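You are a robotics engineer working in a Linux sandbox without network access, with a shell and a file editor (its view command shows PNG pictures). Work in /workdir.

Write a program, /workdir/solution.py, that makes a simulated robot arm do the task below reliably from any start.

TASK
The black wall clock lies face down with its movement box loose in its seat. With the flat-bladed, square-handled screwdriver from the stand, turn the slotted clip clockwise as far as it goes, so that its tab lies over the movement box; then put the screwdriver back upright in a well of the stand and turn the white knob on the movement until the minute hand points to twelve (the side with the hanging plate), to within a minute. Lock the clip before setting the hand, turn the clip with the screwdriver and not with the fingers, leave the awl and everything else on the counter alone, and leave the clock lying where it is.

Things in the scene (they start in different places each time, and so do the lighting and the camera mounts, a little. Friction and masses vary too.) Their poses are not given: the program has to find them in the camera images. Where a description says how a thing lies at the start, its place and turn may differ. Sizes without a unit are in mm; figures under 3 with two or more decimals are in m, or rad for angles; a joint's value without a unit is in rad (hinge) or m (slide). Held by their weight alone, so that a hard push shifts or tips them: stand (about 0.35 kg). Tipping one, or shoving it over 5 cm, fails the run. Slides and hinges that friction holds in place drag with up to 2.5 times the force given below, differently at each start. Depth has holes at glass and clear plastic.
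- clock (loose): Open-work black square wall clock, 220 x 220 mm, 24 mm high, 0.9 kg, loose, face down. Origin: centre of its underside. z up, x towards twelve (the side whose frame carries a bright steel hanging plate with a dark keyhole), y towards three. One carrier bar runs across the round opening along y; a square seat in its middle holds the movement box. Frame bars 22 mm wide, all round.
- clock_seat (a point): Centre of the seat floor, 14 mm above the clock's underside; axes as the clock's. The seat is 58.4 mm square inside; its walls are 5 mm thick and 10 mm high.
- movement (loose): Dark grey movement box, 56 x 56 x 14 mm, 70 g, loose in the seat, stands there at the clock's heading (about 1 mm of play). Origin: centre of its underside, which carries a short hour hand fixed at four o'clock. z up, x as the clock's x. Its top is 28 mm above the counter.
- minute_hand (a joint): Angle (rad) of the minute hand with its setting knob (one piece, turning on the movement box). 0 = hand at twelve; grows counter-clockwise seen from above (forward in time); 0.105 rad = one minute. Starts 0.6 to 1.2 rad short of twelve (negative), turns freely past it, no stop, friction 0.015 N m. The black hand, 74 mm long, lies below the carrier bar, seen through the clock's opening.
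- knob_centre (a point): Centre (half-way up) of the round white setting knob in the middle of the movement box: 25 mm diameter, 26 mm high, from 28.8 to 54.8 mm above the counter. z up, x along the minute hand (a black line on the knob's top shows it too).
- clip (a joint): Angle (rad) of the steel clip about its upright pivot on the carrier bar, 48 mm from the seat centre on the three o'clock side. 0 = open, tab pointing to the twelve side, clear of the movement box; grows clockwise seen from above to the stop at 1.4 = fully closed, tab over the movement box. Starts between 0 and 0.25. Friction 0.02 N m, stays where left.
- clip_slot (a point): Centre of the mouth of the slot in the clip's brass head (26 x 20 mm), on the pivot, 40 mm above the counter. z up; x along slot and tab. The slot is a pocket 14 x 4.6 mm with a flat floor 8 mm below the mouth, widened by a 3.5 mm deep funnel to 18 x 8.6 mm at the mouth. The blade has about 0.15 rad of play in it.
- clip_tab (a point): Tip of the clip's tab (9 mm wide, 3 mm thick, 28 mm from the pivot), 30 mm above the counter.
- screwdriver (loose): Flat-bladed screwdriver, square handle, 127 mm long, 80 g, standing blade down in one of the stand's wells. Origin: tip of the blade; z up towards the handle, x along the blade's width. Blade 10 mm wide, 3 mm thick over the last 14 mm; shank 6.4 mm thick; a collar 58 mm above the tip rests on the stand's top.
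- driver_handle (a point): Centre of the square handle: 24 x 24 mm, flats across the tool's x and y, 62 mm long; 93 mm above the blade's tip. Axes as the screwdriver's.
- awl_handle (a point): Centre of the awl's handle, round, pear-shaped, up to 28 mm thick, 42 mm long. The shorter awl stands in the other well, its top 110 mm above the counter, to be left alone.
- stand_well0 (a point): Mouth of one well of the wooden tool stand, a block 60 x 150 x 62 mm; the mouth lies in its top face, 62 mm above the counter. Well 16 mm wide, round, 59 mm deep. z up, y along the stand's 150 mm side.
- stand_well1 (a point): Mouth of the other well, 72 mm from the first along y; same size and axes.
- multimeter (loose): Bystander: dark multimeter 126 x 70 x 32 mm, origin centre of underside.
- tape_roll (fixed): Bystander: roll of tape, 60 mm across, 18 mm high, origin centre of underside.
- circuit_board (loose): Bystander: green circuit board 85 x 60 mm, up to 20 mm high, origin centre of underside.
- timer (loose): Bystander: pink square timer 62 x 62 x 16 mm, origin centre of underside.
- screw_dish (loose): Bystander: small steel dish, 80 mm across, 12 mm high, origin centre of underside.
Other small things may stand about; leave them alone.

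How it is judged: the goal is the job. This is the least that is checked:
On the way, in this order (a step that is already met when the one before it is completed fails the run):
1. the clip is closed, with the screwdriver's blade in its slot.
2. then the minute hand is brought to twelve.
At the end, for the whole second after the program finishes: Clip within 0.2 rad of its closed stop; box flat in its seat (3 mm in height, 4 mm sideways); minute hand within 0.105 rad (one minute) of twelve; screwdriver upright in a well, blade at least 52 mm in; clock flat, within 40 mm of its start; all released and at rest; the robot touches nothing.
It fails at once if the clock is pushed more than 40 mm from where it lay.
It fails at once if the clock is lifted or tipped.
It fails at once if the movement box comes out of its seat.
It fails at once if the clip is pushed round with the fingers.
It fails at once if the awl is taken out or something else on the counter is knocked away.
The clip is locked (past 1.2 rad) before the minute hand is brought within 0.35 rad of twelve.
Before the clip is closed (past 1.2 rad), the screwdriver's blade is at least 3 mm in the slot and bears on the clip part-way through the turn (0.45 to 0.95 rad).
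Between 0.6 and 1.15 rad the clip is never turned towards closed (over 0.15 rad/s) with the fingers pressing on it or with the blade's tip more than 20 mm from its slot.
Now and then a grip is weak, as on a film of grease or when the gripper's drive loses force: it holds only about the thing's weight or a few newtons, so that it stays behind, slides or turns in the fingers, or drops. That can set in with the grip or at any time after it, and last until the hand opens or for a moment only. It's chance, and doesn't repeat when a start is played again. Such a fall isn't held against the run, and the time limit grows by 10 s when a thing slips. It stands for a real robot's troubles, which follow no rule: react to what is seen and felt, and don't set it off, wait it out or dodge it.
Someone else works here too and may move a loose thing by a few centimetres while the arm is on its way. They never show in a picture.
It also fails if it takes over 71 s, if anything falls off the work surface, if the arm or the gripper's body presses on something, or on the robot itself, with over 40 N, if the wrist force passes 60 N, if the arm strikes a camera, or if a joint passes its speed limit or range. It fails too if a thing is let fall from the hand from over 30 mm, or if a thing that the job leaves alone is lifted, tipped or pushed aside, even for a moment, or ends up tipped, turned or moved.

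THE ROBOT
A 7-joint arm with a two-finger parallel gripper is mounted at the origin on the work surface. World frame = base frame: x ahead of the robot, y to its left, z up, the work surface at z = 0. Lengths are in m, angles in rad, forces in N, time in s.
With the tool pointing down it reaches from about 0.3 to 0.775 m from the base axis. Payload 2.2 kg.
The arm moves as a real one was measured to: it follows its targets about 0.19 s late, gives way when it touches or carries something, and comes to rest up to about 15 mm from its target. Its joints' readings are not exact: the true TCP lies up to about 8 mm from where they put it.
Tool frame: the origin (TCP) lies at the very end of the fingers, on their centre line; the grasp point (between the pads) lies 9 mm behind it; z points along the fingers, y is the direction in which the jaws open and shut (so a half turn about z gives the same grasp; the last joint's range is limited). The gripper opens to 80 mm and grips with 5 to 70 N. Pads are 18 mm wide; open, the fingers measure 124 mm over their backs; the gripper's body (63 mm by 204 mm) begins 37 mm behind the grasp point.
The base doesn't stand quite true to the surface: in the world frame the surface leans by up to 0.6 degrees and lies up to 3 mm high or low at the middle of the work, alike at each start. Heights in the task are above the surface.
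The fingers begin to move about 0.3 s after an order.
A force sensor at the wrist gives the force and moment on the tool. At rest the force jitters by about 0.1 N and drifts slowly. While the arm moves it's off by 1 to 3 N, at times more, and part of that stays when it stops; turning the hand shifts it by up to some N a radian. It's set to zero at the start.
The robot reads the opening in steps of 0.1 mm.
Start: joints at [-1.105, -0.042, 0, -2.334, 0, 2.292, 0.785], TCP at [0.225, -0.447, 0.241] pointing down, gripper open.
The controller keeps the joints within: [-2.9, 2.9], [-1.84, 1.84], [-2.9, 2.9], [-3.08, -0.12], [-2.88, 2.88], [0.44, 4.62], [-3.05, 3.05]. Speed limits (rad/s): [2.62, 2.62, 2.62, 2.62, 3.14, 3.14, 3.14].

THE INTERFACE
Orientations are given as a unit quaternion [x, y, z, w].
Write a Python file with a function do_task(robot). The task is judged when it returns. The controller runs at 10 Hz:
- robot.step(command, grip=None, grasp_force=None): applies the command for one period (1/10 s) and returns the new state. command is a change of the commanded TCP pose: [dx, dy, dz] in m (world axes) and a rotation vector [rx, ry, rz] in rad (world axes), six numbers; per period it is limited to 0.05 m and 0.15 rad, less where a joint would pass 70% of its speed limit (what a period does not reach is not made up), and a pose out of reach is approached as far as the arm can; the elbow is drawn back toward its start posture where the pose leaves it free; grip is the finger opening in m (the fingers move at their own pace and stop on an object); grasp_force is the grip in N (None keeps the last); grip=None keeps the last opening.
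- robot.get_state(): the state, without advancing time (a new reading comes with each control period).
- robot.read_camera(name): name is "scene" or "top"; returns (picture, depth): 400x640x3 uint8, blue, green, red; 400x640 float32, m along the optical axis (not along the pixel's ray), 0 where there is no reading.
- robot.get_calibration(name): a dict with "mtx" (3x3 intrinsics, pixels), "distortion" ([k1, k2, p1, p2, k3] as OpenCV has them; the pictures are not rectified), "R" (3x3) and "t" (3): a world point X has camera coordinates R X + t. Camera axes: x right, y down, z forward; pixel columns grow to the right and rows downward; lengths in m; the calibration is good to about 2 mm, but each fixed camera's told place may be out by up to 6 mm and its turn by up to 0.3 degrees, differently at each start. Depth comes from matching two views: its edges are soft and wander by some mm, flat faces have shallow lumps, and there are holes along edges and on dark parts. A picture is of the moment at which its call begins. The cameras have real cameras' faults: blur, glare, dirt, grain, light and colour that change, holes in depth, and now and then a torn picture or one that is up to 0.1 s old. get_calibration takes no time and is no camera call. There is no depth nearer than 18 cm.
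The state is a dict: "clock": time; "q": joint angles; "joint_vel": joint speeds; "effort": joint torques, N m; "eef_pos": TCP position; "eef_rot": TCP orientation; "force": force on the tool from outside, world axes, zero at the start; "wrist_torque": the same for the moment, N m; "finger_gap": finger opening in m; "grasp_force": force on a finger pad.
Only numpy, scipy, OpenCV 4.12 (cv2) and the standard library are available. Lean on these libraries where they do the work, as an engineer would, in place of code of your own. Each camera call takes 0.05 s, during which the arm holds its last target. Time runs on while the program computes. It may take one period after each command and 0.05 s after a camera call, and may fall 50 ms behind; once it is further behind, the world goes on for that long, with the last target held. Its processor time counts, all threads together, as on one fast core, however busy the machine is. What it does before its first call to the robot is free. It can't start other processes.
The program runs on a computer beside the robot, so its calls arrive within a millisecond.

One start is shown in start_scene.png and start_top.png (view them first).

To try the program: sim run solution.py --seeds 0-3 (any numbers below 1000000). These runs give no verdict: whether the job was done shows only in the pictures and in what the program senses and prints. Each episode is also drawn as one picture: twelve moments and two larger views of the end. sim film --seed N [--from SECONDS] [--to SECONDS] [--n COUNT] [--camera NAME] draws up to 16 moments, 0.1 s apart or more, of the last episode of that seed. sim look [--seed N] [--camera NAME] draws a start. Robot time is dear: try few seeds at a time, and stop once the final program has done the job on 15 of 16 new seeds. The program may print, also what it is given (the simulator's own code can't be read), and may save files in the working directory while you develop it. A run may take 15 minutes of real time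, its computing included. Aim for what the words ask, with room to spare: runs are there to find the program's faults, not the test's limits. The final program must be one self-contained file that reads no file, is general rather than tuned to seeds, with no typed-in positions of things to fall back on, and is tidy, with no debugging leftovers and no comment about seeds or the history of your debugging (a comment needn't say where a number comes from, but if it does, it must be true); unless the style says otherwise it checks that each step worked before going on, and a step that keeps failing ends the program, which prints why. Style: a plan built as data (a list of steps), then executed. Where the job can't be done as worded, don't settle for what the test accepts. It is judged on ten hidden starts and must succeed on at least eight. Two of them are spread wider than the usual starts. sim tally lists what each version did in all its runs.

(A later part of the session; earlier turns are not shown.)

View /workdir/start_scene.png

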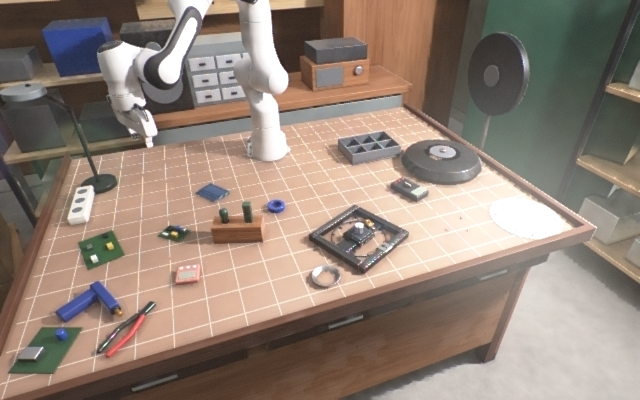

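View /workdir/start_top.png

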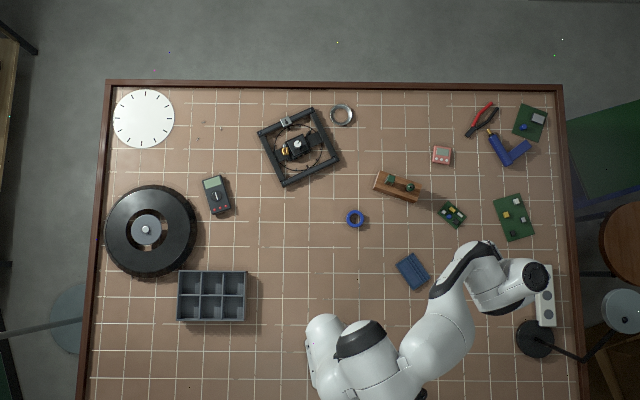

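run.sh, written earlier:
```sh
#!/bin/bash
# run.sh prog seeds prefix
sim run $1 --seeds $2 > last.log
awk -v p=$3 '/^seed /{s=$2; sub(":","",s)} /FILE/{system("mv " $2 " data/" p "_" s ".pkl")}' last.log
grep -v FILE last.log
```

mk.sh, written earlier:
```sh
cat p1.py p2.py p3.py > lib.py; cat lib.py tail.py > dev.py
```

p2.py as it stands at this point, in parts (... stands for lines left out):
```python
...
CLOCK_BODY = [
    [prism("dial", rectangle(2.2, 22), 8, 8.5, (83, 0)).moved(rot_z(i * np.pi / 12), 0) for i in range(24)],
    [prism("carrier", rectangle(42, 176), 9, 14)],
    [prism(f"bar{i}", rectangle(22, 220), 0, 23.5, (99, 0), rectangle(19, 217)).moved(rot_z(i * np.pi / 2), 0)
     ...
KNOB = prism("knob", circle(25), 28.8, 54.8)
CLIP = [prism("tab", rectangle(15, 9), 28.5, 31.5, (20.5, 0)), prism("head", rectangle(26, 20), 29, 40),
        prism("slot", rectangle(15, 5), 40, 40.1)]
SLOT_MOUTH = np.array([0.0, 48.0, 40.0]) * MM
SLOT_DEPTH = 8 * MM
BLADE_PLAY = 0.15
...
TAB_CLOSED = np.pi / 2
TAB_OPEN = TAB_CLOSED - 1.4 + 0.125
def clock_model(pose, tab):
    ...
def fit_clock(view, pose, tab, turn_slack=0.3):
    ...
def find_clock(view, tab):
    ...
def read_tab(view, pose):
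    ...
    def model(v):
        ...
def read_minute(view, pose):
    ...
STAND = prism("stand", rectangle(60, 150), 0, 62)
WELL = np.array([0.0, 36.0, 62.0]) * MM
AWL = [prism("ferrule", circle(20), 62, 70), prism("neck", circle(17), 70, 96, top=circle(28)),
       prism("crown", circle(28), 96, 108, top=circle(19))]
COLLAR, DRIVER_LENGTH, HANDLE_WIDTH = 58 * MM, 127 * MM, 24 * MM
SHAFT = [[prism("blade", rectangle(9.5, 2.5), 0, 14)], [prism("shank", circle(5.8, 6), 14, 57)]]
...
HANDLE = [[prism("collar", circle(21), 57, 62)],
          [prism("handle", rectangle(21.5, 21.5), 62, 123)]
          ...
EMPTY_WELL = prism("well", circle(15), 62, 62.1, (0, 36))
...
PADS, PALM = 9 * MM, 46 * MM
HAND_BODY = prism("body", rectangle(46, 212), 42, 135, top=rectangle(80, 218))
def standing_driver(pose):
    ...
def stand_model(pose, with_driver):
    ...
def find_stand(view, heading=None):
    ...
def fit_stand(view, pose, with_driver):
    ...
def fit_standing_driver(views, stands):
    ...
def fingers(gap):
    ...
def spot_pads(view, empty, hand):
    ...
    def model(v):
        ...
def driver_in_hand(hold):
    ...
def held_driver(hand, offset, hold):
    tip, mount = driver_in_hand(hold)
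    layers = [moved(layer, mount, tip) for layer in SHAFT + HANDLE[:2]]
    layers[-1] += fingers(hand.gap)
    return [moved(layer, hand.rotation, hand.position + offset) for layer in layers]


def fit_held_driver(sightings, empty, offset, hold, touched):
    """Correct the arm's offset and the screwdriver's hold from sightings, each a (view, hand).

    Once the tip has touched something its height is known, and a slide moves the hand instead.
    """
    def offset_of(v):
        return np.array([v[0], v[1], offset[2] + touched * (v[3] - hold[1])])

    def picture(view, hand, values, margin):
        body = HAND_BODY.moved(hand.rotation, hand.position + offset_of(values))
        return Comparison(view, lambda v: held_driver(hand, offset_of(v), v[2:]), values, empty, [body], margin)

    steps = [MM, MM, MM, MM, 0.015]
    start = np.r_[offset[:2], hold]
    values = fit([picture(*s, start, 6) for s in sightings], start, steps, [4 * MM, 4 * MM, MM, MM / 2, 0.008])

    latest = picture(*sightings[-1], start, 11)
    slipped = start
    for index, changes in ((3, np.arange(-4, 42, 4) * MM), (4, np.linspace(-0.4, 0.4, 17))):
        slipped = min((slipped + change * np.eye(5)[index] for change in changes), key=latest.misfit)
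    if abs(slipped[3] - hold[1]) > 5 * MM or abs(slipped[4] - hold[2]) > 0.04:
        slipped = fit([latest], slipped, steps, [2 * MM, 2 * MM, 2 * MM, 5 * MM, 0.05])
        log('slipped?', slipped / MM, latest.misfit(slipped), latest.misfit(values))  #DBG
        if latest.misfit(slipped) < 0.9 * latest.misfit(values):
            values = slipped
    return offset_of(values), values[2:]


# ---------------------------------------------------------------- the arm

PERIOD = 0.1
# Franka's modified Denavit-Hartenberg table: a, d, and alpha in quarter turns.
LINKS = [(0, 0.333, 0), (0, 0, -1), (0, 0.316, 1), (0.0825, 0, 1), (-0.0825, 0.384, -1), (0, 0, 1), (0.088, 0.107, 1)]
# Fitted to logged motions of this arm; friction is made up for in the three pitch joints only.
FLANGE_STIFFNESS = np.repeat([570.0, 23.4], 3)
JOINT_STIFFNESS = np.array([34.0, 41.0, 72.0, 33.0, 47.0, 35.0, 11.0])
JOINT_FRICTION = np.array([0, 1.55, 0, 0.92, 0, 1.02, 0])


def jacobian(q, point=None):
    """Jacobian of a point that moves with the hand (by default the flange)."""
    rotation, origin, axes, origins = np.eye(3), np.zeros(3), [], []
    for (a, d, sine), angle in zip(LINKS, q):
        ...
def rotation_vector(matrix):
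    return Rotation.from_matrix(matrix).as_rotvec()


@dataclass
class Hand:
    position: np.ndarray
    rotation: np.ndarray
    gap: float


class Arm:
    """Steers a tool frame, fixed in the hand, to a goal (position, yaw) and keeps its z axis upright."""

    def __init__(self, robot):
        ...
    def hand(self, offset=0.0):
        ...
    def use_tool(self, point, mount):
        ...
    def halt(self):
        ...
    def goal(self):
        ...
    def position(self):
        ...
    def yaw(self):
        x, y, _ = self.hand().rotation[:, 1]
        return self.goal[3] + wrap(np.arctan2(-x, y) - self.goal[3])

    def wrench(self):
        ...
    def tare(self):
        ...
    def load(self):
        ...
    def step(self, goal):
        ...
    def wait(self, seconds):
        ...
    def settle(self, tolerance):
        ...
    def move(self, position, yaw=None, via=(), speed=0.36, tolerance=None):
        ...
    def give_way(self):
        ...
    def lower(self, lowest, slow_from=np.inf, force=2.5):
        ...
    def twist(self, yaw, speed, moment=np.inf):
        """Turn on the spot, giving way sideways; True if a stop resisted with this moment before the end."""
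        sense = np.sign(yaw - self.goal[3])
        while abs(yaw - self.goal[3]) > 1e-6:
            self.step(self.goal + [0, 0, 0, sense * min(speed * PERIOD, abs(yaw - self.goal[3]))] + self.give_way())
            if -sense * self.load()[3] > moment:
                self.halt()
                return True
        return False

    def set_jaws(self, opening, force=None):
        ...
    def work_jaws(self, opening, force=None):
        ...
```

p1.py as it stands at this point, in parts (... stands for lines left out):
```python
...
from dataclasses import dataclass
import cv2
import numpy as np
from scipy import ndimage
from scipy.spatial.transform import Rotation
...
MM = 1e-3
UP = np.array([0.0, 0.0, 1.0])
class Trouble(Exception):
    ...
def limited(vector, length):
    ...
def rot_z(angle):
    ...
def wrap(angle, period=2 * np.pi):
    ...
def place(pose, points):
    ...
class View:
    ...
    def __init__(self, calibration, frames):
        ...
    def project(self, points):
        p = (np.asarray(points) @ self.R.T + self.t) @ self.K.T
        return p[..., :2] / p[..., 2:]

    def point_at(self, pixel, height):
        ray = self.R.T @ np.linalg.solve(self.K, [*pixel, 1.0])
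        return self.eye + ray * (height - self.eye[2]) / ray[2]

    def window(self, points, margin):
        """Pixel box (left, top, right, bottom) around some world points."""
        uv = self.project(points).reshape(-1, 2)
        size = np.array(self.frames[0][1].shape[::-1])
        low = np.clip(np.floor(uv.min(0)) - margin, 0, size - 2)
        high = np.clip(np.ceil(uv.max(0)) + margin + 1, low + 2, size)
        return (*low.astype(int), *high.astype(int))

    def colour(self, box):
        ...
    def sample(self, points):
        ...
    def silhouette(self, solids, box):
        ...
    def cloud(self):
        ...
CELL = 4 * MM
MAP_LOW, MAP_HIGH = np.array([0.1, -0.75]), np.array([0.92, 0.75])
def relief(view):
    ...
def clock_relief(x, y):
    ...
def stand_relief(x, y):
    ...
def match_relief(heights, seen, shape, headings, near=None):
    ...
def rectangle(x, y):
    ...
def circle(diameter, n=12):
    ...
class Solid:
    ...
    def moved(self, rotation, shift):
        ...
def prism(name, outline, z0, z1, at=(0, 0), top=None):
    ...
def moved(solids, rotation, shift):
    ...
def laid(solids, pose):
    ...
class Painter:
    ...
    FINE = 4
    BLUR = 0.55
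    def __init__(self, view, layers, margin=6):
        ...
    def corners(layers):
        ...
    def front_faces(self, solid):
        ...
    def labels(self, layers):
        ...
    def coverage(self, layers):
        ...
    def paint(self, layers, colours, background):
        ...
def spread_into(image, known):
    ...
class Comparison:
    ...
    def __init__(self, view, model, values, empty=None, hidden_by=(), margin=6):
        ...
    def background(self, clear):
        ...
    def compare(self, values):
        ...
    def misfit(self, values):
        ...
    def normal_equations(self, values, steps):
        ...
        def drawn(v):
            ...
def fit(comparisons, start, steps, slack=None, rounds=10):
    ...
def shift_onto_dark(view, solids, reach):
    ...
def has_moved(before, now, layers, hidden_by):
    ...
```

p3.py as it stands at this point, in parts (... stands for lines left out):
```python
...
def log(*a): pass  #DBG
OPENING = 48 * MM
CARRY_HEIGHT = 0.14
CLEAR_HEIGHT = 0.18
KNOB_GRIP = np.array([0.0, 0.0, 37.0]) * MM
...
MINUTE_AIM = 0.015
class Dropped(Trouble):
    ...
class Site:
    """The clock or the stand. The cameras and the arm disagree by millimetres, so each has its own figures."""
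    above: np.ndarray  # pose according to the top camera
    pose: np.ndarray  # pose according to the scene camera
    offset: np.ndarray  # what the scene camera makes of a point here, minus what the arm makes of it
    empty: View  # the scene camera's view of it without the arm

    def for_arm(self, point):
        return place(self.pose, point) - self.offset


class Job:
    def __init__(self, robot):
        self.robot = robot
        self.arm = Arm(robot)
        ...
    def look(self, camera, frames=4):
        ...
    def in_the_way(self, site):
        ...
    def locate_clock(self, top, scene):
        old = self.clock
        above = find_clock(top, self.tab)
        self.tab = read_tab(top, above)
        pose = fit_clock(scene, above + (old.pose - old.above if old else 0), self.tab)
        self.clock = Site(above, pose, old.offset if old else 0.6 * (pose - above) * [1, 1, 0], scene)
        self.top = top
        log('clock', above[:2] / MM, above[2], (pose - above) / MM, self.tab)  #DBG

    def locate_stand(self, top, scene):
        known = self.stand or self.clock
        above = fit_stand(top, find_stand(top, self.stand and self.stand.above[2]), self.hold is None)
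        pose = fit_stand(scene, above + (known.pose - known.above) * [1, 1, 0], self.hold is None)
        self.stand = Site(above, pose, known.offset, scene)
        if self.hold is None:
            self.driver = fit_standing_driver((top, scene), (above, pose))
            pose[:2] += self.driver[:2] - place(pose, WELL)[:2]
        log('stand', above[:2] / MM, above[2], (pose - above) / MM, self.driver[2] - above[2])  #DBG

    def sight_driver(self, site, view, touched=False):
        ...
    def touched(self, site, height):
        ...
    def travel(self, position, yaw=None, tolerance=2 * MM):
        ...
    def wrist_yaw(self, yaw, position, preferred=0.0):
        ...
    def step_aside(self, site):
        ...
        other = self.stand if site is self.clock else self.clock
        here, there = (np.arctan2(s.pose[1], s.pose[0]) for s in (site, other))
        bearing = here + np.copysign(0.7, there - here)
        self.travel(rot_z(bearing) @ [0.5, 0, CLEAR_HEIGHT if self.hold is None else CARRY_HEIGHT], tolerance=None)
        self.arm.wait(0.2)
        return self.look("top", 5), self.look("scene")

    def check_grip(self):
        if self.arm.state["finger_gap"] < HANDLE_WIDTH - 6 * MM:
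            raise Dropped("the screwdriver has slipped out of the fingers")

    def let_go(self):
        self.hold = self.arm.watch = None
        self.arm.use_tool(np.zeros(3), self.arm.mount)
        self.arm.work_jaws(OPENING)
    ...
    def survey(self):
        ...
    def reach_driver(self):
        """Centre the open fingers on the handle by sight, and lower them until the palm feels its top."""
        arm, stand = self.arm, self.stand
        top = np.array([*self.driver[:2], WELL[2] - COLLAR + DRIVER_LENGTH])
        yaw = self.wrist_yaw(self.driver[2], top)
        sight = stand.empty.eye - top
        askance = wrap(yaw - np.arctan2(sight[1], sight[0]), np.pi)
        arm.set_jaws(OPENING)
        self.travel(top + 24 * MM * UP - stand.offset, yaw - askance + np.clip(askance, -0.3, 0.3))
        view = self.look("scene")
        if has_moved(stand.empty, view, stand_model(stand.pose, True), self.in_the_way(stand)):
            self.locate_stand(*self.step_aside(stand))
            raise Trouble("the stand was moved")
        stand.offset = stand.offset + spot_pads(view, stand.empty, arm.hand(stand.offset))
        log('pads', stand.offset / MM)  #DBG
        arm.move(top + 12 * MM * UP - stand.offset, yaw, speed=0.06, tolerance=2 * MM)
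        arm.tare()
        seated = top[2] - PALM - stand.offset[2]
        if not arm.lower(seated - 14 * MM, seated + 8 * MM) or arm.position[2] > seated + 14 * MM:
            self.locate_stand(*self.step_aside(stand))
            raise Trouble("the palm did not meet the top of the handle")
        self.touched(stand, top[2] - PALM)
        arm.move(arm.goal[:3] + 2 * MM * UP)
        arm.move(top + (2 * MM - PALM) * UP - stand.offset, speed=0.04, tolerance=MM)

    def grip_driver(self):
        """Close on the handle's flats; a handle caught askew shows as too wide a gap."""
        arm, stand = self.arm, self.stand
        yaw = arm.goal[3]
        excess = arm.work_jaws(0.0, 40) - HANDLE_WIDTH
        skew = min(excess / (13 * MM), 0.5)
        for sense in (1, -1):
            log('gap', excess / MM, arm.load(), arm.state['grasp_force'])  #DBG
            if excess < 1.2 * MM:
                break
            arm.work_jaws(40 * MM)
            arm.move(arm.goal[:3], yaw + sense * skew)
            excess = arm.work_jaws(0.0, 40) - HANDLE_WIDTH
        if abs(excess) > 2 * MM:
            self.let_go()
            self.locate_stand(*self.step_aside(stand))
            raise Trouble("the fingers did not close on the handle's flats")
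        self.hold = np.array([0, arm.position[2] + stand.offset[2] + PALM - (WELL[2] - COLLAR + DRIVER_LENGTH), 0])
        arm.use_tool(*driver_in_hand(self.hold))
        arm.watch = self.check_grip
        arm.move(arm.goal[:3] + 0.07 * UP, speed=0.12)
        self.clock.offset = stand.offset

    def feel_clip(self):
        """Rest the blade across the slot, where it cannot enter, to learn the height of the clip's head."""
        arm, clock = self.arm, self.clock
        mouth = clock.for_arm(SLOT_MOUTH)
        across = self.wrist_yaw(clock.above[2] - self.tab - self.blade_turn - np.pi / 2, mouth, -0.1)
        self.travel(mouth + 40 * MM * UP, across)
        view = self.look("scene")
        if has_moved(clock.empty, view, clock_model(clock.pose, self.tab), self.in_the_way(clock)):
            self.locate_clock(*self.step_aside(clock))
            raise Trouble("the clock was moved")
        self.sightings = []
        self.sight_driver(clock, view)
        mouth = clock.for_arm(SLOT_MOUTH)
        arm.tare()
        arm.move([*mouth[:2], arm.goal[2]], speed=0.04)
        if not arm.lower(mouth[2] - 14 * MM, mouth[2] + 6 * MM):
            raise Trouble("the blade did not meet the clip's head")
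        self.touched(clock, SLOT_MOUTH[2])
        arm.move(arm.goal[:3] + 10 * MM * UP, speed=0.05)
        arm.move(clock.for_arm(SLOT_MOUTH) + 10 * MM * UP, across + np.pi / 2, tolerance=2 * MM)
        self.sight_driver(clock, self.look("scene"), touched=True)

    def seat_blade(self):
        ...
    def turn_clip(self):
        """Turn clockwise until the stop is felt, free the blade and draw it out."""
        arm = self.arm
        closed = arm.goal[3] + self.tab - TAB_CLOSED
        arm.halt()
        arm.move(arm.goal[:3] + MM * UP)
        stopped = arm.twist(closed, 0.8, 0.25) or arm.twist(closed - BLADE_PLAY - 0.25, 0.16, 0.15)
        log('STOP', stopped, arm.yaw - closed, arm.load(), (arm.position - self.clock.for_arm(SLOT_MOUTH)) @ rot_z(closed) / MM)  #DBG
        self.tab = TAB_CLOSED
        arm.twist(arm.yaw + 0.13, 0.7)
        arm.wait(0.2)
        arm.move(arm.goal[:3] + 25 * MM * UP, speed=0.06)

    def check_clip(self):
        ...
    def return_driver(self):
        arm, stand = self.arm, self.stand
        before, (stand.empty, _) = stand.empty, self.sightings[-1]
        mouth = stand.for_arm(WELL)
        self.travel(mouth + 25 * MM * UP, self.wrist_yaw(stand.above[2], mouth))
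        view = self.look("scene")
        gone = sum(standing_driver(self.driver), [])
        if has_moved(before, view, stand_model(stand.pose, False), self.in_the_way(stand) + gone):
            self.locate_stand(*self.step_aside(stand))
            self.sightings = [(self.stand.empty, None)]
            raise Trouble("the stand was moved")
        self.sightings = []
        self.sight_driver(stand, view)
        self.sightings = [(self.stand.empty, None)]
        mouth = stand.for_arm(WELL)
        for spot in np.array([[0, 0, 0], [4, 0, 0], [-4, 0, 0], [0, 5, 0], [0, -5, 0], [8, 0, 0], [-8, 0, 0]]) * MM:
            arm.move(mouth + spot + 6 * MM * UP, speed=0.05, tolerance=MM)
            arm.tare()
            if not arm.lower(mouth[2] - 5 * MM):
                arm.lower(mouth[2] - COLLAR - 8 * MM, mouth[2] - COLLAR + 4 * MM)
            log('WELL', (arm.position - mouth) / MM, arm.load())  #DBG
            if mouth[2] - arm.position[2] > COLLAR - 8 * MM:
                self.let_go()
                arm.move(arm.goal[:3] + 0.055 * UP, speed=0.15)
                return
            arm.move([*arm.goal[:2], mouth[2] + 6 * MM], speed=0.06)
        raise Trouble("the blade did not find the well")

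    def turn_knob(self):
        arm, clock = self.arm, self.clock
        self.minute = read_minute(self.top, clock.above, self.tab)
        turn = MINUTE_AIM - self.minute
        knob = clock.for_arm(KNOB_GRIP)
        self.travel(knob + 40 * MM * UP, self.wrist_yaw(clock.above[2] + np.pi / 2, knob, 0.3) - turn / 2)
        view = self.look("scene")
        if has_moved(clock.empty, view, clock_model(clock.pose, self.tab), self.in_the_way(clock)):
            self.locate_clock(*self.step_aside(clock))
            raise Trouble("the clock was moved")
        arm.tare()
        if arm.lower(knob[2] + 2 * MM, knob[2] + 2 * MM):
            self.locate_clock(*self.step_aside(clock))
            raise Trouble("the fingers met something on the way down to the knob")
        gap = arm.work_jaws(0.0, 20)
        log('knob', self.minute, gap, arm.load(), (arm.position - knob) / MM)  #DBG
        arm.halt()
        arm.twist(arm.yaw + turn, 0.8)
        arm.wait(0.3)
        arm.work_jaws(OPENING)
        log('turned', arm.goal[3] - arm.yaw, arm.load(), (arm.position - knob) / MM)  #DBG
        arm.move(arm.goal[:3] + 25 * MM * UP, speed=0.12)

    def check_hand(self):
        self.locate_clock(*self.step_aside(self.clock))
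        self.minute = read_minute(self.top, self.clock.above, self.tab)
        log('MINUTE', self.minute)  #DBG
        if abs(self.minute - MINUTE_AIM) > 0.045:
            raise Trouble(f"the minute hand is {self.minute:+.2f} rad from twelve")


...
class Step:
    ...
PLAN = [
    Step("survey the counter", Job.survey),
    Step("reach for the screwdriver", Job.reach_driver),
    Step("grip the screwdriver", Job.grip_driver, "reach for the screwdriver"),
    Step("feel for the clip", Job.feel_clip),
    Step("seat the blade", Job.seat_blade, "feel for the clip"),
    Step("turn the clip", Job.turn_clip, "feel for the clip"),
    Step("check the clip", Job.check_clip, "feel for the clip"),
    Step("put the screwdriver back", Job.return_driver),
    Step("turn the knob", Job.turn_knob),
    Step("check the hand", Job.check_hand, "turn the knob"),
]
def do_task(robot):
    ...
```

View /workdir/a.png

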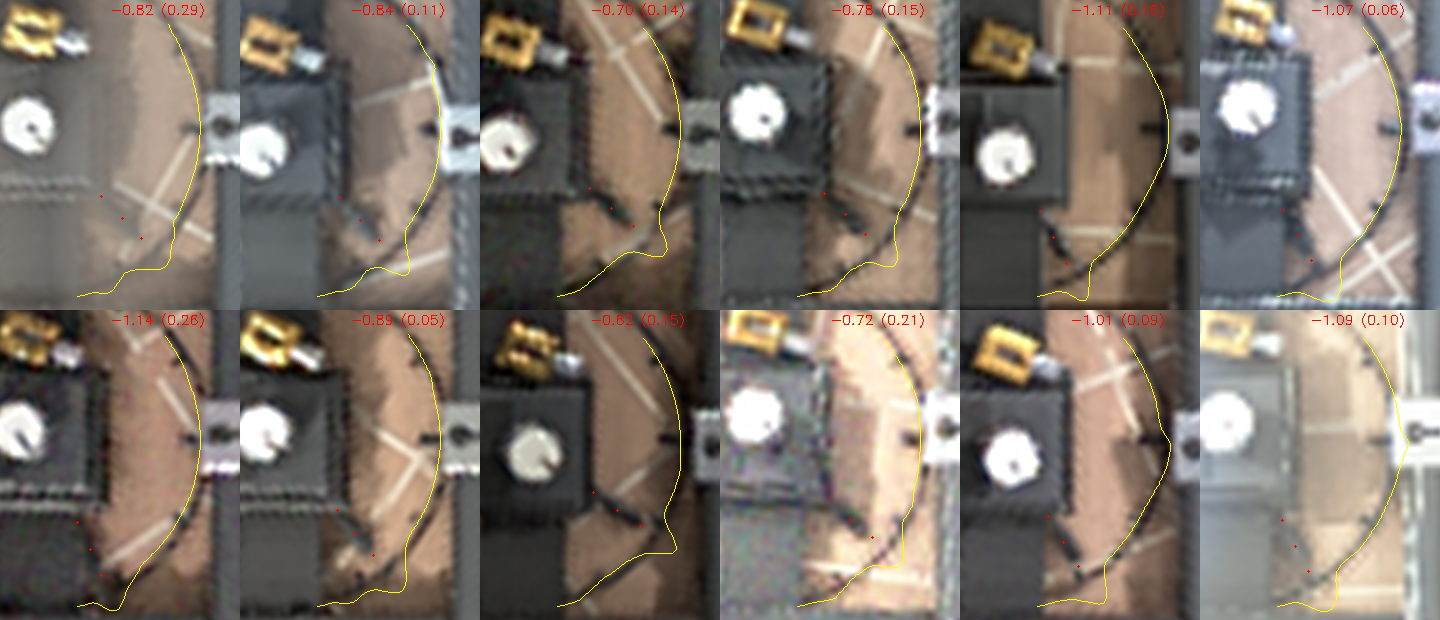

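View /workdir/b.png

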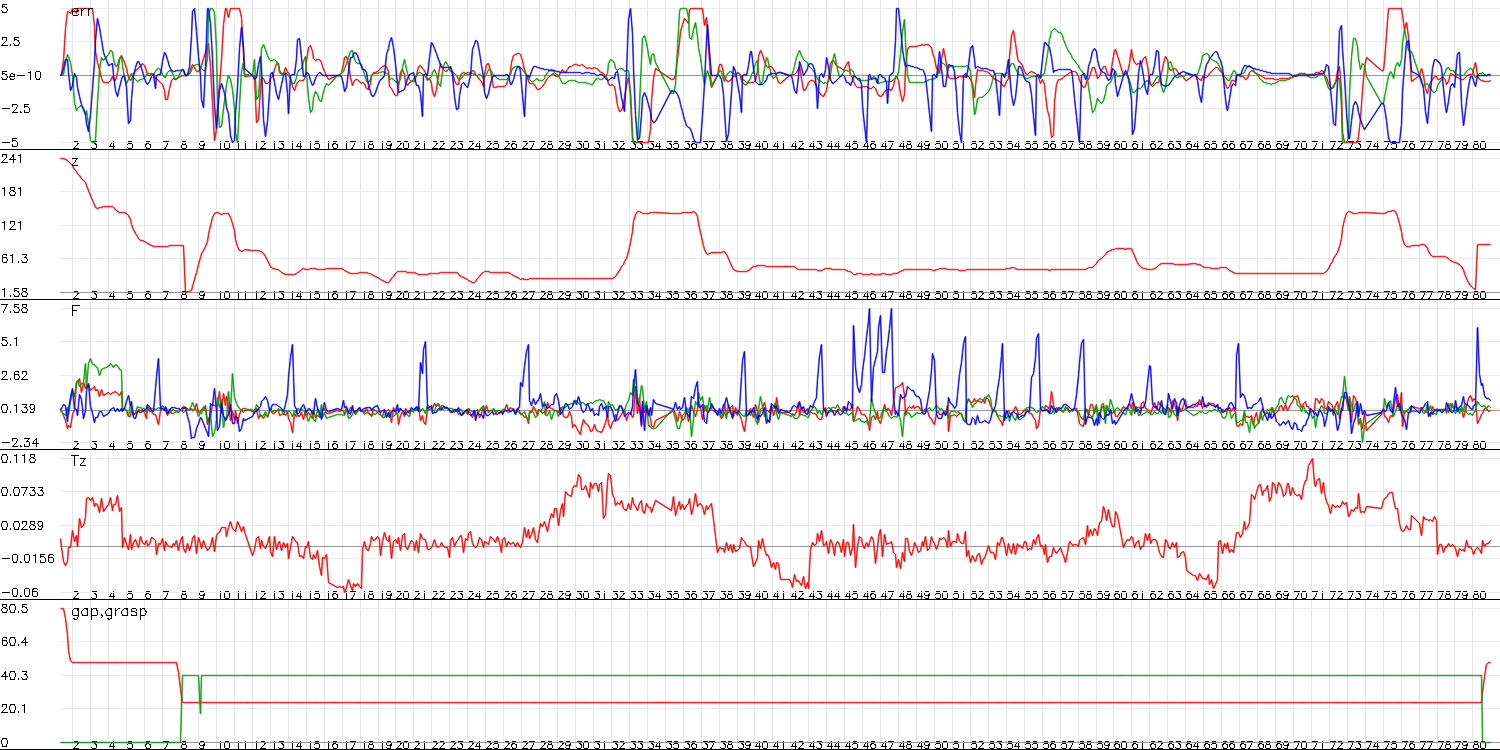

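```bash
cd /workdir; python3 - <<'E'
s=open('p2.py').read()
a=s.index("def fit_held_driver");b=s.index("# ---------------------------------------------------------------- the arm")
s=s[:a]+'''def fit_held_driver(sightings, empty, offset, hold, touched):
    """Correct the arm's offset and the screwdriver's hold from sightings, each a (view, hand).

    Once the tip has touched something its height is known, and a slide moves the hand instead.
    A hand seen end-on hides the handle: such a sighting tells the pitch but not the height.
    """
    def offset_of(v):
        return np.array([v[0], v[1], offset[2] + touched * (v[3] - hold[1])])

    def picture(index, margin):
        view, hand = sightings[index]
        body = HAND_BODY.moved(hand.rotation, hand.position + offset)
        return Comparison(view, lambda v: held_driver(hand, offset_of(v) + v[5:][index] * UP, v[2:5]),
                          start, empty, [body], margin)

    def refined(values):
        values = fit([latest], values, steps, slack, rounds=4)
        return latest.misfit(values), values

    end_on = [abs(np.sin(view.bearing_from(hand.position) - hand.yaw)) for view, hand in sightings]
    start = np.r_[offset[:2], hold, np.zeros(len(sightings))]
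    steps = [MM, MM, MM, MM, 0.015] + [MM] * len(sightings)
    slack = [4 * MM, 4 * MM, MM, MM, 0.015] + [(0.1 + 8 * share ** 4) * MM for share in end_on]

    latest = picture(-1, 11)
    index, changes = (4, np.linspace(-0.5, 0.5, 21)) if end_on[-1] > 0.6 else (3, np.arange(-40, 41, 4) * MM)
    tries = [start + change * np.eye(len(start))[index] for change in changes]
    slipped = min((v for v in tries if -5 * MM < v[3] < 45 * MM), key=latest.misfit, default=start)
    if abs(slipped - start)[index] > 3 * steps[index]:
        (kept_misfit, _), (slipped_misfit, slipped) = refined(start), refined(slipped)
        log('slipped?', slipped / MM, slipped_misfit, kept_misfit)  #DBG
        if slipped_misfit < 0.92 * kept_misfit:
            start[index] = slipped[index]
    values = fit([picture(i, 6) for i in range(len(sightings))], start, steps, slack, rounds=6)
    return offset_of(values), values[2:5]


'''+s[b:]
s=s.replace('''    gap: float

''','''    gap: float

    @property
    def yaw(self):
        return np.arctan2(-self.rotation[0, 1], self.rotation[1, 1])

''').replace('''        x, y, _ = self.hand().rotation[:, 1]
        return self.goal[3] + wrap(np.arctan2(-x, y) - self.goal[3])''','''        return self.goal[3] + wrap(self.hand().yaw - self.goal[3])''')
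s=s.replace('''True if a stop resisted with this moment before the end."""
        sense = np.sign(yaw - self.goal[3])
''','''True if the resisting moment grew by this much on the way."""
        sense = np.sign(yaw - self.goal[3])
        before = np.mean(self.recent, axis=0)[3]
''').replace("-sense * self.load()[3] > moment","sense * (before - self.wrench()[3]) > moment")
open('p2.py','w').write(s)
s=open('p1.py').read()
s=s.replace('''    def window(self''','''    def bearing_from(self, point):
        return np.arctan2(self.eye[1] - point[1], self.eye[0] - point[0])

    def window(self''')
open('p1.py','w').write(s)
s=open('p3.py').read()
s=s.replace("above + (old.pose - old.above if old else 0), self.tab)","above, self.tab, turn_slack=0.003)")
s=s.replace('''    def for_arm''','''    @property
    def disparity(self):
        return (self.pose - self.above) * [1, 1, 0]

    def for_arm''').replace("(known.pose - known.above) * [1, 1, 0]","known.disparity")
s=s.replace('''        sight = stand.empty.eye - top
        askance = wrap(yaw - np.arctan2(sight[1], sight[0]), np.pi)
''','').replace("yaw - askance + np.clip(askance, -0.3, 0.3))","stand.facing(yaw))")
s=s.replace('''        return place(self.pose, point) - self.offset
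''','''        return place(self.pose, point) - self.offset

    def facing(self, yaw):
        """The yaw nearest to this one at which the scene camera sees between the fingers."""
        askance = wrap(yaw - self.empty.bearing_from(self.pose), np.pi)
        return yaw - askance + np.clip(askance, -0.25, 0.25)
''')
s=s.replace("self.clock.offset = stand.offset\n","self.clock.offset = stand.offset + self.clock.disparity - stand.disparity\n")
s=s.replace("mouth + 40 * MM * UP, across)","mouth + 40 * MM * UP, clock.facing(across))").replace('''        arm.tare()
        arm.move([*mouth[:2], arm.goal[2]], speed=0.04)
''','''        arm.move(mouth + 16 * MM * UP, across, speed=0.06, tolerance=3 * MM)
        arm.tare()
''').replace('''SLOT_MOUTH[2])
        arm.move(arm.goal''','''SLOT_MOUTH[2])
        self.sight_driver(clock, self.look("scene"), touched=True)
        arm.move(arm.goal''')
s=s.replace("arm.twist(closed, 0.8, 0.25) or arm.twist(closed - BLADE_PLAY - 0.25, 0.16, 0.15)","arm.twist(closed - BLADE_PLAY, 0.8, 0.22) or arm.twist(closed - BLADE_PLAY - 0.45, 0.25, 0.08)")
s=s.replace("clock.above, self.tab)","clock.above)")
s=s.replace("self.wrist_yaw(stand.above[2], mouth))","stand.facing(self.wrist_yaw(stand.above[2], mouth)))")
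s=s.replace("mouth[2] - COLLAR + 4 * MM","mouth[2] - COLLAR + 7 * MM")
s=s.replace('''    def check_grip(self):
''','''    def check_grip(self):
        if self.arm.state["grasp_force"] < 30: log('WEAK', self.arm.state["grasp_force"], self.arm.state["finger_gap"] / MM)  #DBG
''')
open('p3.py','w').write(s)
E
sed -i "/log('moved/d" p1.py; sh mk.sh; ./run.sh dev.py 0-1 r; ./run.sh dev.py 4-7 r
```

```text
seed 0: ran (44.48 s, 2.38 s of it while the program computed)
  peaks (forces smoothed over 0.04 s; joint_speed as a share of its limit): {'wrist_N': 4.61, 'joint_speed': 0.45}
  printed:
      1.0 clock [466.835  81.53 ] 3.66 [-17.318   2.322   0.589] 0.319
      1.2 stand [ 622.513 -255.358] -0.355 [-10.129   0.648  -2.244] -0.18
      3.9 pads [-10.614   9.003   0.   ]
      6.8 touched [-8.309  8.84   2.019]
      8.4 gap -0.24 [ 0.054  0.037 -0.196 -0.012] 39.87
     11.7 sight [-15.151   7.333   2.019] [-0.836  0.984 -5.314]
     13.9 touched [-15.064   7.305   2.08 ]
     14.2 sight [-14.818   6.934   2.017] [ -2.209   0.921 -16.816]
     16.8 sight [-15.619   7.536   1.477] [ -2.175   0.381 -33.21 ]
     18.8 SLOT [ 0.372 -1.013 -7.202] [-0.458 -0.907  4.195 -0.002] 0.199
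     22.3 STOP True -0.474 [ 0.117 -0.066 -2.024  0.077] [ 1.306  0.685 -6.645]
     25.9 clock [466.478  81.393] 3.659 [-17.104   2.468   0.217] 1.574
     28.2 sight [-7.164  7.855  2.019] [ -2.392   0.42  -31.232]
     31.4 WELL [ -0.13   -0.101 -56.38 ] [-2.252  0.546  6.258  0.002]
     37.4 knob -0.827 0.025 [ 0.179 -0.035  0.052 -0.015] [1.071 0.095 1.227]
     39.6 turned -0.001 [0.266 0.424 0.099 0.023] [1.097 0.838 1.398]
     42.9 clock [466.65   81.424] 3.658 [-17.388   2.509   1.954] 1.541
     42.9 MINUTE 0.015
seed 1: ran (45.99 s, 2.29 s of it while the program computed)
  peaks (forces smoothed over 0.04 s; joint_speed as a share of its limit): {'wrist_N': 5.86, 'joint_speed': 0.37}
  printed:
      0.9 clock [640.505 264.807] 2.812 [  9.502 -13.696   0.378] 0.369
      1.2 stand [ 591.644 -152.074] 3.163 [ 15.347 -14.213  15.878] -0.018
      3.9 pads [7.083 6.113 0.   ]
      6.9 touched [9.932 5.783 2.312]
      8.5 gap -0.24 [ 0.076  0.065 -0.233  0.009] 39.973
      9.5 WEAK 28.923 23.87
      9.6 WEAK 28.535 23.87
      9.7 WEAK 28.53 23.87
      9.8 WEAK 28.53 23.87
      9.9 WEAK 28.529 23.87
     10.0 WEAK 28.53 23.87
     10.1 WEAK 28.53 23.87
     10.2 WEAK 28.53 23.87
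     10.3 WEAK 28.53 23.87
     10.4 WEAK 28.53 23.87
     10.5 WEAK 28.53 23.87
     10.6 WEAK 28.53 23.87
     10.7 WEAK 28.53 23.87
     10.8 WEAK 28.53 23.87
     10.9 WEAK 28.53 23.87
     11.0 WEAK 28.53 23.87
     11.1 WEAK 28.53 23.87
     11.2 WEAK 28.529 23.87
     11.3 WEAK 28.529 23.87
     11.4 WEAK 28.529 23.87
     11.5 WEAK 28.529 23.87
     11.6 WEAK 28.529 23.87
     11.7 WEAK 28.529 23.87
     11.8 WEAK 28.529 23.87
     12.0 slipped? [ 4.35   1.546  0.082 -2.18  -9.064 -0.024] 6.537 6.604
     12.1 sight [4.143 1.311 2.312] [-0.426  1.009 13.006]
     12.2 WEAK 28.529 23.87
     12.3 WEAK 28.529 23.87
     12.4 WEAK 28.529 23.87
     12.5 WEAK 28.529 23.87
     12.6 WEAK 28.528 23.87
     12.7 WEAK 28.528 23.87
     12.8 WEAK 28.528 23.87
     12.9 WEAK 28.528 23.87
     13.0 WEAK 28.528 23.87
     13.1 WEAK 28.528 23.87
     13.2 WEAK 28.528 23.87
     13.3 WEAK 28.529 23.87
     13.4 WEAK 28.529 23.87
     13.5 WEAK 28.529 23.87
     13.6 WEAK 28.529 23.87
     13.7 WEAK 28.529 23.87
     13.8 WEAK 28.529 23.87
     13.9 WEAK 28.529 23.87
     14.0 WEAK 28.529 23.87
     14.1 WEAK 28.529 23.87
     14.2 WEAK 28.529 23.87
     14.3 WEAK 28.53 23.87
     14.4 WEAK 28.529 23.87
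     14.4 touched [2.204 2.497 0.785]
     14.7 sight [ 1.133  2.875 -0.166] [-0.429  0.059 -9.521]
     14.8 WEAK 28.53 23.87
     14.9 WEAK 28.53 23.87
     15.0 WEAK 28.53 23.87
     15.1 WEAK 28.53 23.87
     15.2 WEAK 28.53 23.87
     15.3 WEAK 28.53 23.87
     15.4 WEAK 28.529 23.87
     15.5 WEAK 28.529 23.87
     15.6 WEAK 28.529 23.87
     15.7 WEAK 28.529 23.87
     15.8 WEAK 28.529 23.87
     15.9 WEAK 28.529 23.87
     16.0 WEAK 28.528 23.87
     16.1 WEAK 28.528 23.87
     16.2 WEAK 28.529 23.87
     16.3 WEAK 28.53 23.87
     16.4 WEAK 28.528 23.87
     16.5 WEAK 28.529 23.87
     16.6 WEAK 28.528 23.87
     16.7 WEAK 28.528 23.87
     16.8 WEAK 28.53 23.87
     16.9 WEAK 28.53 23.87
     17.3 sight [-0.012  3.498 -1.315] [ -0.813  -1.09  -21.448]
     17.4 WEAK 28.529 23.87
     17.5 WEAK 28.53 23.87
     17.6 WEAK 28.529 23.87
     17.7 WEAK 28.53 23.87
     17.8 WEAK 28.529 23.87
     17.9 WEAK 28.53 23.87
     18.0 WEAK 28.53 23.87
     18.1 WEAK 28.53 23.87
     18.2 WEAK 28.529 23.87
     18.3 WEAK 28.53 23.87
     18.4 WEAK 28.529 23.87
     18.5 WEAK 28.53 23.87
     18.6 WEAK 28.53 23.87
     18.7 WEAK 28.53 23.87
     18.8 WEAK 28.53 23.87
     18.9 WEAK 28.53 23.87
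     19.0 WEAK 28.53 23.87
     19.1 WEAK 28.53 23.87
     19.2 WEAK 28.529 23.87
     19.3 WEAK 28.528 23.87
     19.4 WEAK 28.53 23.87
     19.5 WEAK 28.53 23.87
     19.6 WEAK 28.53 23.87
     19.7 WEAK 28.53 23.87
     19.8 WEAK 28.53 23.87
     19.9 WEAK 28.531 23.87
     20.0 WEAK 28.53 23.87
     20.0 SLOT [-1.443 -0.648 -8.57 ] [-1.582 -0.648  7.941 -0.011] 2.443
     20.1 WEAK 28.529 23.87
     20.2 WEAK 28.53 23.87
     20.3 WEAK 28.53 23.87
     20.4 WEAK 28.53 23.87
     20.5 WEAK 28.53 23.87
     20.6 WEAK 28.53 23.87
     20.7 WEAK 28.529 23.87
     20.8 WEAK 28.53 23.87
     20.9 WEAK 28.529 23.87
     21.0 WEAK 28.529 23.87
     21.1 WEAK 28.529 23.87
     21.2 WEAK 28.53 23.87
     21.3 WEAK 28.53 23.87
     21.4 WEAK 28.53 23.87
     21.5 WEAK 28.53 23.87
     21.6 WEAK 28.53 23.87
     21.7 WEAK 28.53 23.87
     21.8 WEAK 28.53 23.87
     21.9 WEAK 28.53 23.87
     22.0 WEAK 28.53 23.87
     22.1 WEAK 28.529 23.87
     22.2 WEAK 28.531 23.87
     22.3 WEAK 28.53 23.87
     22.4 WEAK 28.53 23.87
     22.5 WEAK 28.53 23.87
     22.6 WEAK 28.53 23.87
     22.7 WEAK 28.53 23.87
     22.8 WEAK 28.53 23.87
     22.9 WEAK 28.53 23.87
     23.0 WEAK 28.529 23.87
     23.1 WEAK 28.529 23.87
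     23.2 WEAK 28.529 23.87
     23.3 WEAK 28.529 23.87
     23.3 STOP True -0.45 [-0.73   1.033  1.477  0.158] [-0.035 -1.113 -7.49 ]
     23.4 WEAK 28.529 23.87
     23.5 WEAK 28.53 23.87
     23.6 WEAK 28.529 23.87
     23.7 WEAK 28.53 23.87
     23.8 WEAK 28.53 23.87
     23.9 WEAK 28.53 23.87
     24.0 WEAK 28.53 23.87
     24.1 WEAK 28.53 23.87
     27.1 clock [640.523 264.799] 2.81 [  9.583 -13.844   0.486] 1.58
     29.2 slipped? [ 10.863   5.494  -0.937   2.174 -23.969  -0.003] 5.535 5.463
     29.2 sight [11.065  5.349  2.312] [  0.12    0.171 -29.689]
     32.6 WELL [ -0.266  -0.074 -54.348] [-1.363  0.568  4.498 -0.009]
     38.7 knob -0.841 0.025 [0.146 0.017 0.803 0.005] [1.01  0.777 1.611]
     40.9 turned -0.008 [ 0.037 -0.217 -0.205 -0.01 ] [ 0.346 -0.935  0.304]
     44.4 clock [640.503 264.872] 2.811 [  9.61  -13.944  -0.005] 1.583
     44.4 MINUTE 0.014
seed 0 drawn, picture: /workdir/pics/film_23_0.png
seed 1 drawn, picture: /workdir/pics/film_23_1.png
2 run
seed 4: ran (45.03 s, 2.13 s of it while the program computed)
  peaks (forces smoothed over 0.04 s; joint_speed as a share of its limit): {'wrist_N': 4.07, 'joint_speed': 0.37}
  printed:
      0.9 clock [680.658 142.491] 1.652 [-2.939  3.974  8.941] 0.331
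      1.1 stand [ 536.883 -154.417] 3.115 [ 1.131  0.376 17.537] -0.134
      3.7 pads [-9.747  7.181  0.   ]
      6.4 touched [-6.116  6.892  2.782]
      8.0 gap -0.24 [ 0.057  0.135  0.971 -0.007] 39.977
     11.5 sight [-9.844  7.339  2.782] [-0.002  0.701 -2.361]
     13.4 touched [-12.479   8.604   0.673]
     13.7 sight [-13.177   8.108  -0.075] [-0.839 -0.047 -7.473]
     16.2 sight [-14.185   8.306  -0.752] [ -0.735  -0.723 -25.089]
     18.5 SLOT [ 0.096  0.394 -7.106] [-1.242  0.23   5.605  0.012] 1.322
     22.1 STOP True -0.5 [-0.352  0.412  0.746  0.094] [-0.954  0.264 -6.105]
     26.0 clock [680.629 142.936] 1.651 [-3.021  3.754  7.335] 1.527
     28.1 sight [-5.533  5.649  2.782] [ -0.878  -1.009 -25.445]
     31.5 WELL [  0.383  -0.191 -54.966] [-0.47  -0.125  2.56  -0.001]
     37.4 knob -1.109 0.025 [-0.016  0.273  0.062 -0.02 ] [0.962 0.336 0.842]
     40.0 turned -0.002 [ 0.065  0.257 -0.042  0.032] [ 1.108 -2.111  0.23 ]
     43.5 clock [680.745 142.695] 1.651 [-3.008  3.837  8.234] 1.516
     43.5 MINUTE 0.019
seed 5: ran (47.36 s, 2.66 s of it while the program computed)
  peaks (forces smoothed over 0.04 s; joint_speed as a share of its limit): {'wrist_N': 5.01, 'joint_speed': 0.42}
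  printed:
      1.0 clock [545.946 263.387] 5.662 [-1.513 -1.604  5.649] 0.312
      1.2 stand [ 622.217 -289.849] -0.197 [ 6.796 -3.266 10.535] 0.302
      3.9 pads [-0.029  4.452  0.   ]
      6.6 touched [2.524 4.345 2.205]
      8.2 gap -0.24 [-0.032 -0.109  0.032  0.003] 39.968
     12.3 sight [-2.872  0.48   2.205] [-1.07   0.409  1.242]
     14.5 touched [-5.68   2.343  0.079]
     14.8 sight [-6.172  2.342 -0.503] [-1.438 -0.173 -3.428]
     17.4 sight [-7.606  3.166 -1.097] [-1.506 -0.767 -4.012]
     19.7 SLOT [-0.099 -0.719 -6.946] [-0.482 -0.007  4.601  0.001] 2.208
     23.4 STOP True -0.524 [-0.721  0.345 -1.076  0.144] [ 0.698  1.094 -5.9  ]
     27.5 clock [546.392 263.127] 5.657 [-1.887 -1.398  3.141] 1.556
     29.9 slipped? [ 3.716  4.161 -1.713  2.26   3.048  0.002] 6.403 6.298
     30.0 sight [3.69  4.319 2.205] [-0.604 -0.497 -1.72 ]
     33.5 WELL [  0.75   -0.486 -55.521] [-0.765  0.166  3.045 -0.002]
     39.8 knob -1.077 0.025 [-0.122 -0.011  1.547 -0.014] [0.414 1.024 2.161]
     42.3 turned -0.011 [-0.15  -0.068 -0.049  0.016] [ 0.453 -0.535  1.153]
     45.7 clock [546.623 262.845] 5.657 [-1.731 -1.436  3.658] 1.568
     45.7 MINUTE 0.018
seed 6: ran (64.53 s, 2.83 s of it while the program computed)
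  peaks (forces smoothed over 0.04 s; joint_speed as a share of its limit): {'wrist_N': 7.34, 'joint_speed': 0.46}
  printed:
      1.0 clock [632.4   234.227] 4.132 [19.337 -7.348  0.57 ] 0.455
      1.3 stand [ 545.458 -354.537] 0.247 [ 7.253  4.582 -4.945] 0.159
      3.7 pads [3.834 4.936 0.   ]
      6.5 touched [7.612 5.054 2.985]
      8.1 gap 0.2 [-0.155 -0.129  0.542  0.008] 38.782
     10.2 WEAK 22.481 23.87
     10.3 WEAK 8.689 23.98
     12.0 slipped? [19.542 -7.854 -0.933 -3.731  2.994  0.011] 9.613 10.049
     12.1 sight [19.46  -7.993  2.985] [-0.885  1.545  7.107]
     13.5 touched [12.248 -3.447 -3.37 ]
     13.8 slipped? [ 5.935 -1.283 -2.529 11.895 -2.     0.    -0.061] 10.602 10.766
     13.9 sight [ 7.737 -1.717 -4.798] [-3.763  0.117 -0.067]
     16.4 slipped? [  6.808  -1.053  -3.314   0.681 138.545   0.      0.      0.026] 8.586 7.307
     16.6 sight [ 2.976  0.877 -6.876] [ -4.771  -1.961 -38.325]
     19.0 wiggle [-0.099 -0.144 -2.834] [-1.183 -0.364  5.103  0.005]
     21.3 SLOT [-0.11  -0.022 -2.897] [-0.29  -0.277  6.818  0.001] 0.535
     24.1 SLOT [ -0.416  -3.432 -12.452] [ 0.339 -0.119  0.31  -0.004] 0.535
     26.7 wiggle [ 0.654  1.094 -2.756] [-1.052 -0.902  6.227  0.023]
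     29.0 SLOT [ 0.235  1.046 -2.656] [ 0.343 -0.542  6.14   0.014] 0.535
     31.5 SLOT [-5.126  3.715  0.479] [-1.309 -0.137  5.324 -0.016] 0.535
     34.2 SLOT [  4.542  -3.964 -12.253] [ 0.05  -0.394 -0.172  0.016] 0.535
     37.2 SLOT [-4.644  8.357 -6.883] [-1.217 -0.172  5.082 -0.01 ] 0.535
     40.3 STOP True -0.432 [ 0.101  0.096 -0.399  0.201] [-9.407 -0.662 -6.208]
     44.3 clock [632.555 234.111] 4.132 [19.173 -7.104  0.504] 1.58
     46.5 slipped? [  8.602   5.75   -4.709   5.72  -40.868  -0.015] 4.539 6.392
     46.6 sight [8.617 5.904 2.985] [ -4.522   5.539 -38.286]
     49.9 WELL [  0.527  -0.695 -56.854] [-0.618  0.65   3.185 -0.008]
     56.7 knob -1.141 0.024 [-0.001  0.17  -0.513 -0.005] [-0.836 -0.207  0.408]
     59.3 turned 0.0 [-0.199  0.121  0.311 -0.074] [ 2.147 -1.799 -0.182]
     62.8 clock [634.22  234.023] 4.134 [19.069 -6.91   0.798] 1.584
     62.8 MINUTE 0.016
seed 7: ran (44.38 s, 2.68 s of it while the program computed)
  peaks (forces smoothed over 0.04 s; joint_speed as a share of its limit): {'wrist_N': 4.65, 'joint_speed': 0.5}
  printed:
      1.0 clock [540.562 118.281] 3.806 [-4.056  5.609 -1.961] 0.443
      1.3 stand [ 536.247 -197.088] 3.047 [ -3.007   9.143 -53.099] -0.039
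      3.8 pads [-5.665  9.942  0.   ]
      6.5 touched [-1.764  9.631  2.919]
      8.1 gap -0.24 [-0.206  0.048  0.949 -0.009] 39.995
     11.5 slipped? [-3.519  7.809 -0.072 -2.143  7.421 -0.001] 3.692 3.671
     11.6 sight [-5.166  8.331  2.919] [-0.975  0.905  1.34 ]
     13.7 touched [-7.297  9.248  1.354]
     14.0 sight [-8.212 10.131 -0.379] [-0.825 -0.828 -3.654]
     16.6 sight [-8.204 10.227 -0.605] [-0.89  -1.054 -7.946]
     18.9 SLOT [-0.004  0.353 -7.354] [-1.118  0.054  4.884 -0.01 ] 0.222
     22.3 STOP True -0.501 [ 0.456 -0.166 -0.809  0.095] [-0.851  1.198 -6.33 ]
     26.1 clock [540.559 118.106] 3.804 [-4.198  5.72  -0.643] 1.589
     28.1 sight [0.558 8.937 2.919] [-1.518 -1.36  -9.528]
     31.3 WELL [  0.507  -0.625 -54.721] [-0.985  0.354  4.     0.001]
     37.1 knob -0.888 0.025 [-0.122  0.081 -0.107 -0.018] [0.904 0.109 1.909]
     39.4 turned -0.003 [-0.163 -0.033 -0.166  0.001] [ 1.617 -0.853  1.655]
     42.8 clock [540.542 118.037] 3.804 [-4.191  5.674 -0.854] 1.595
     42.8 MINUTE 0.024
seed 4 drawn, picture: /workdir/pics/film_27_4.png
seed 5 drawn, picture: /workdir/pics/film_27_5.png
seed 6 drawn, picture: /workdir/pics/film_27_6.png
seed 7 drawn, picture: /workdir/pics/film_27_7.png
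4 run
```

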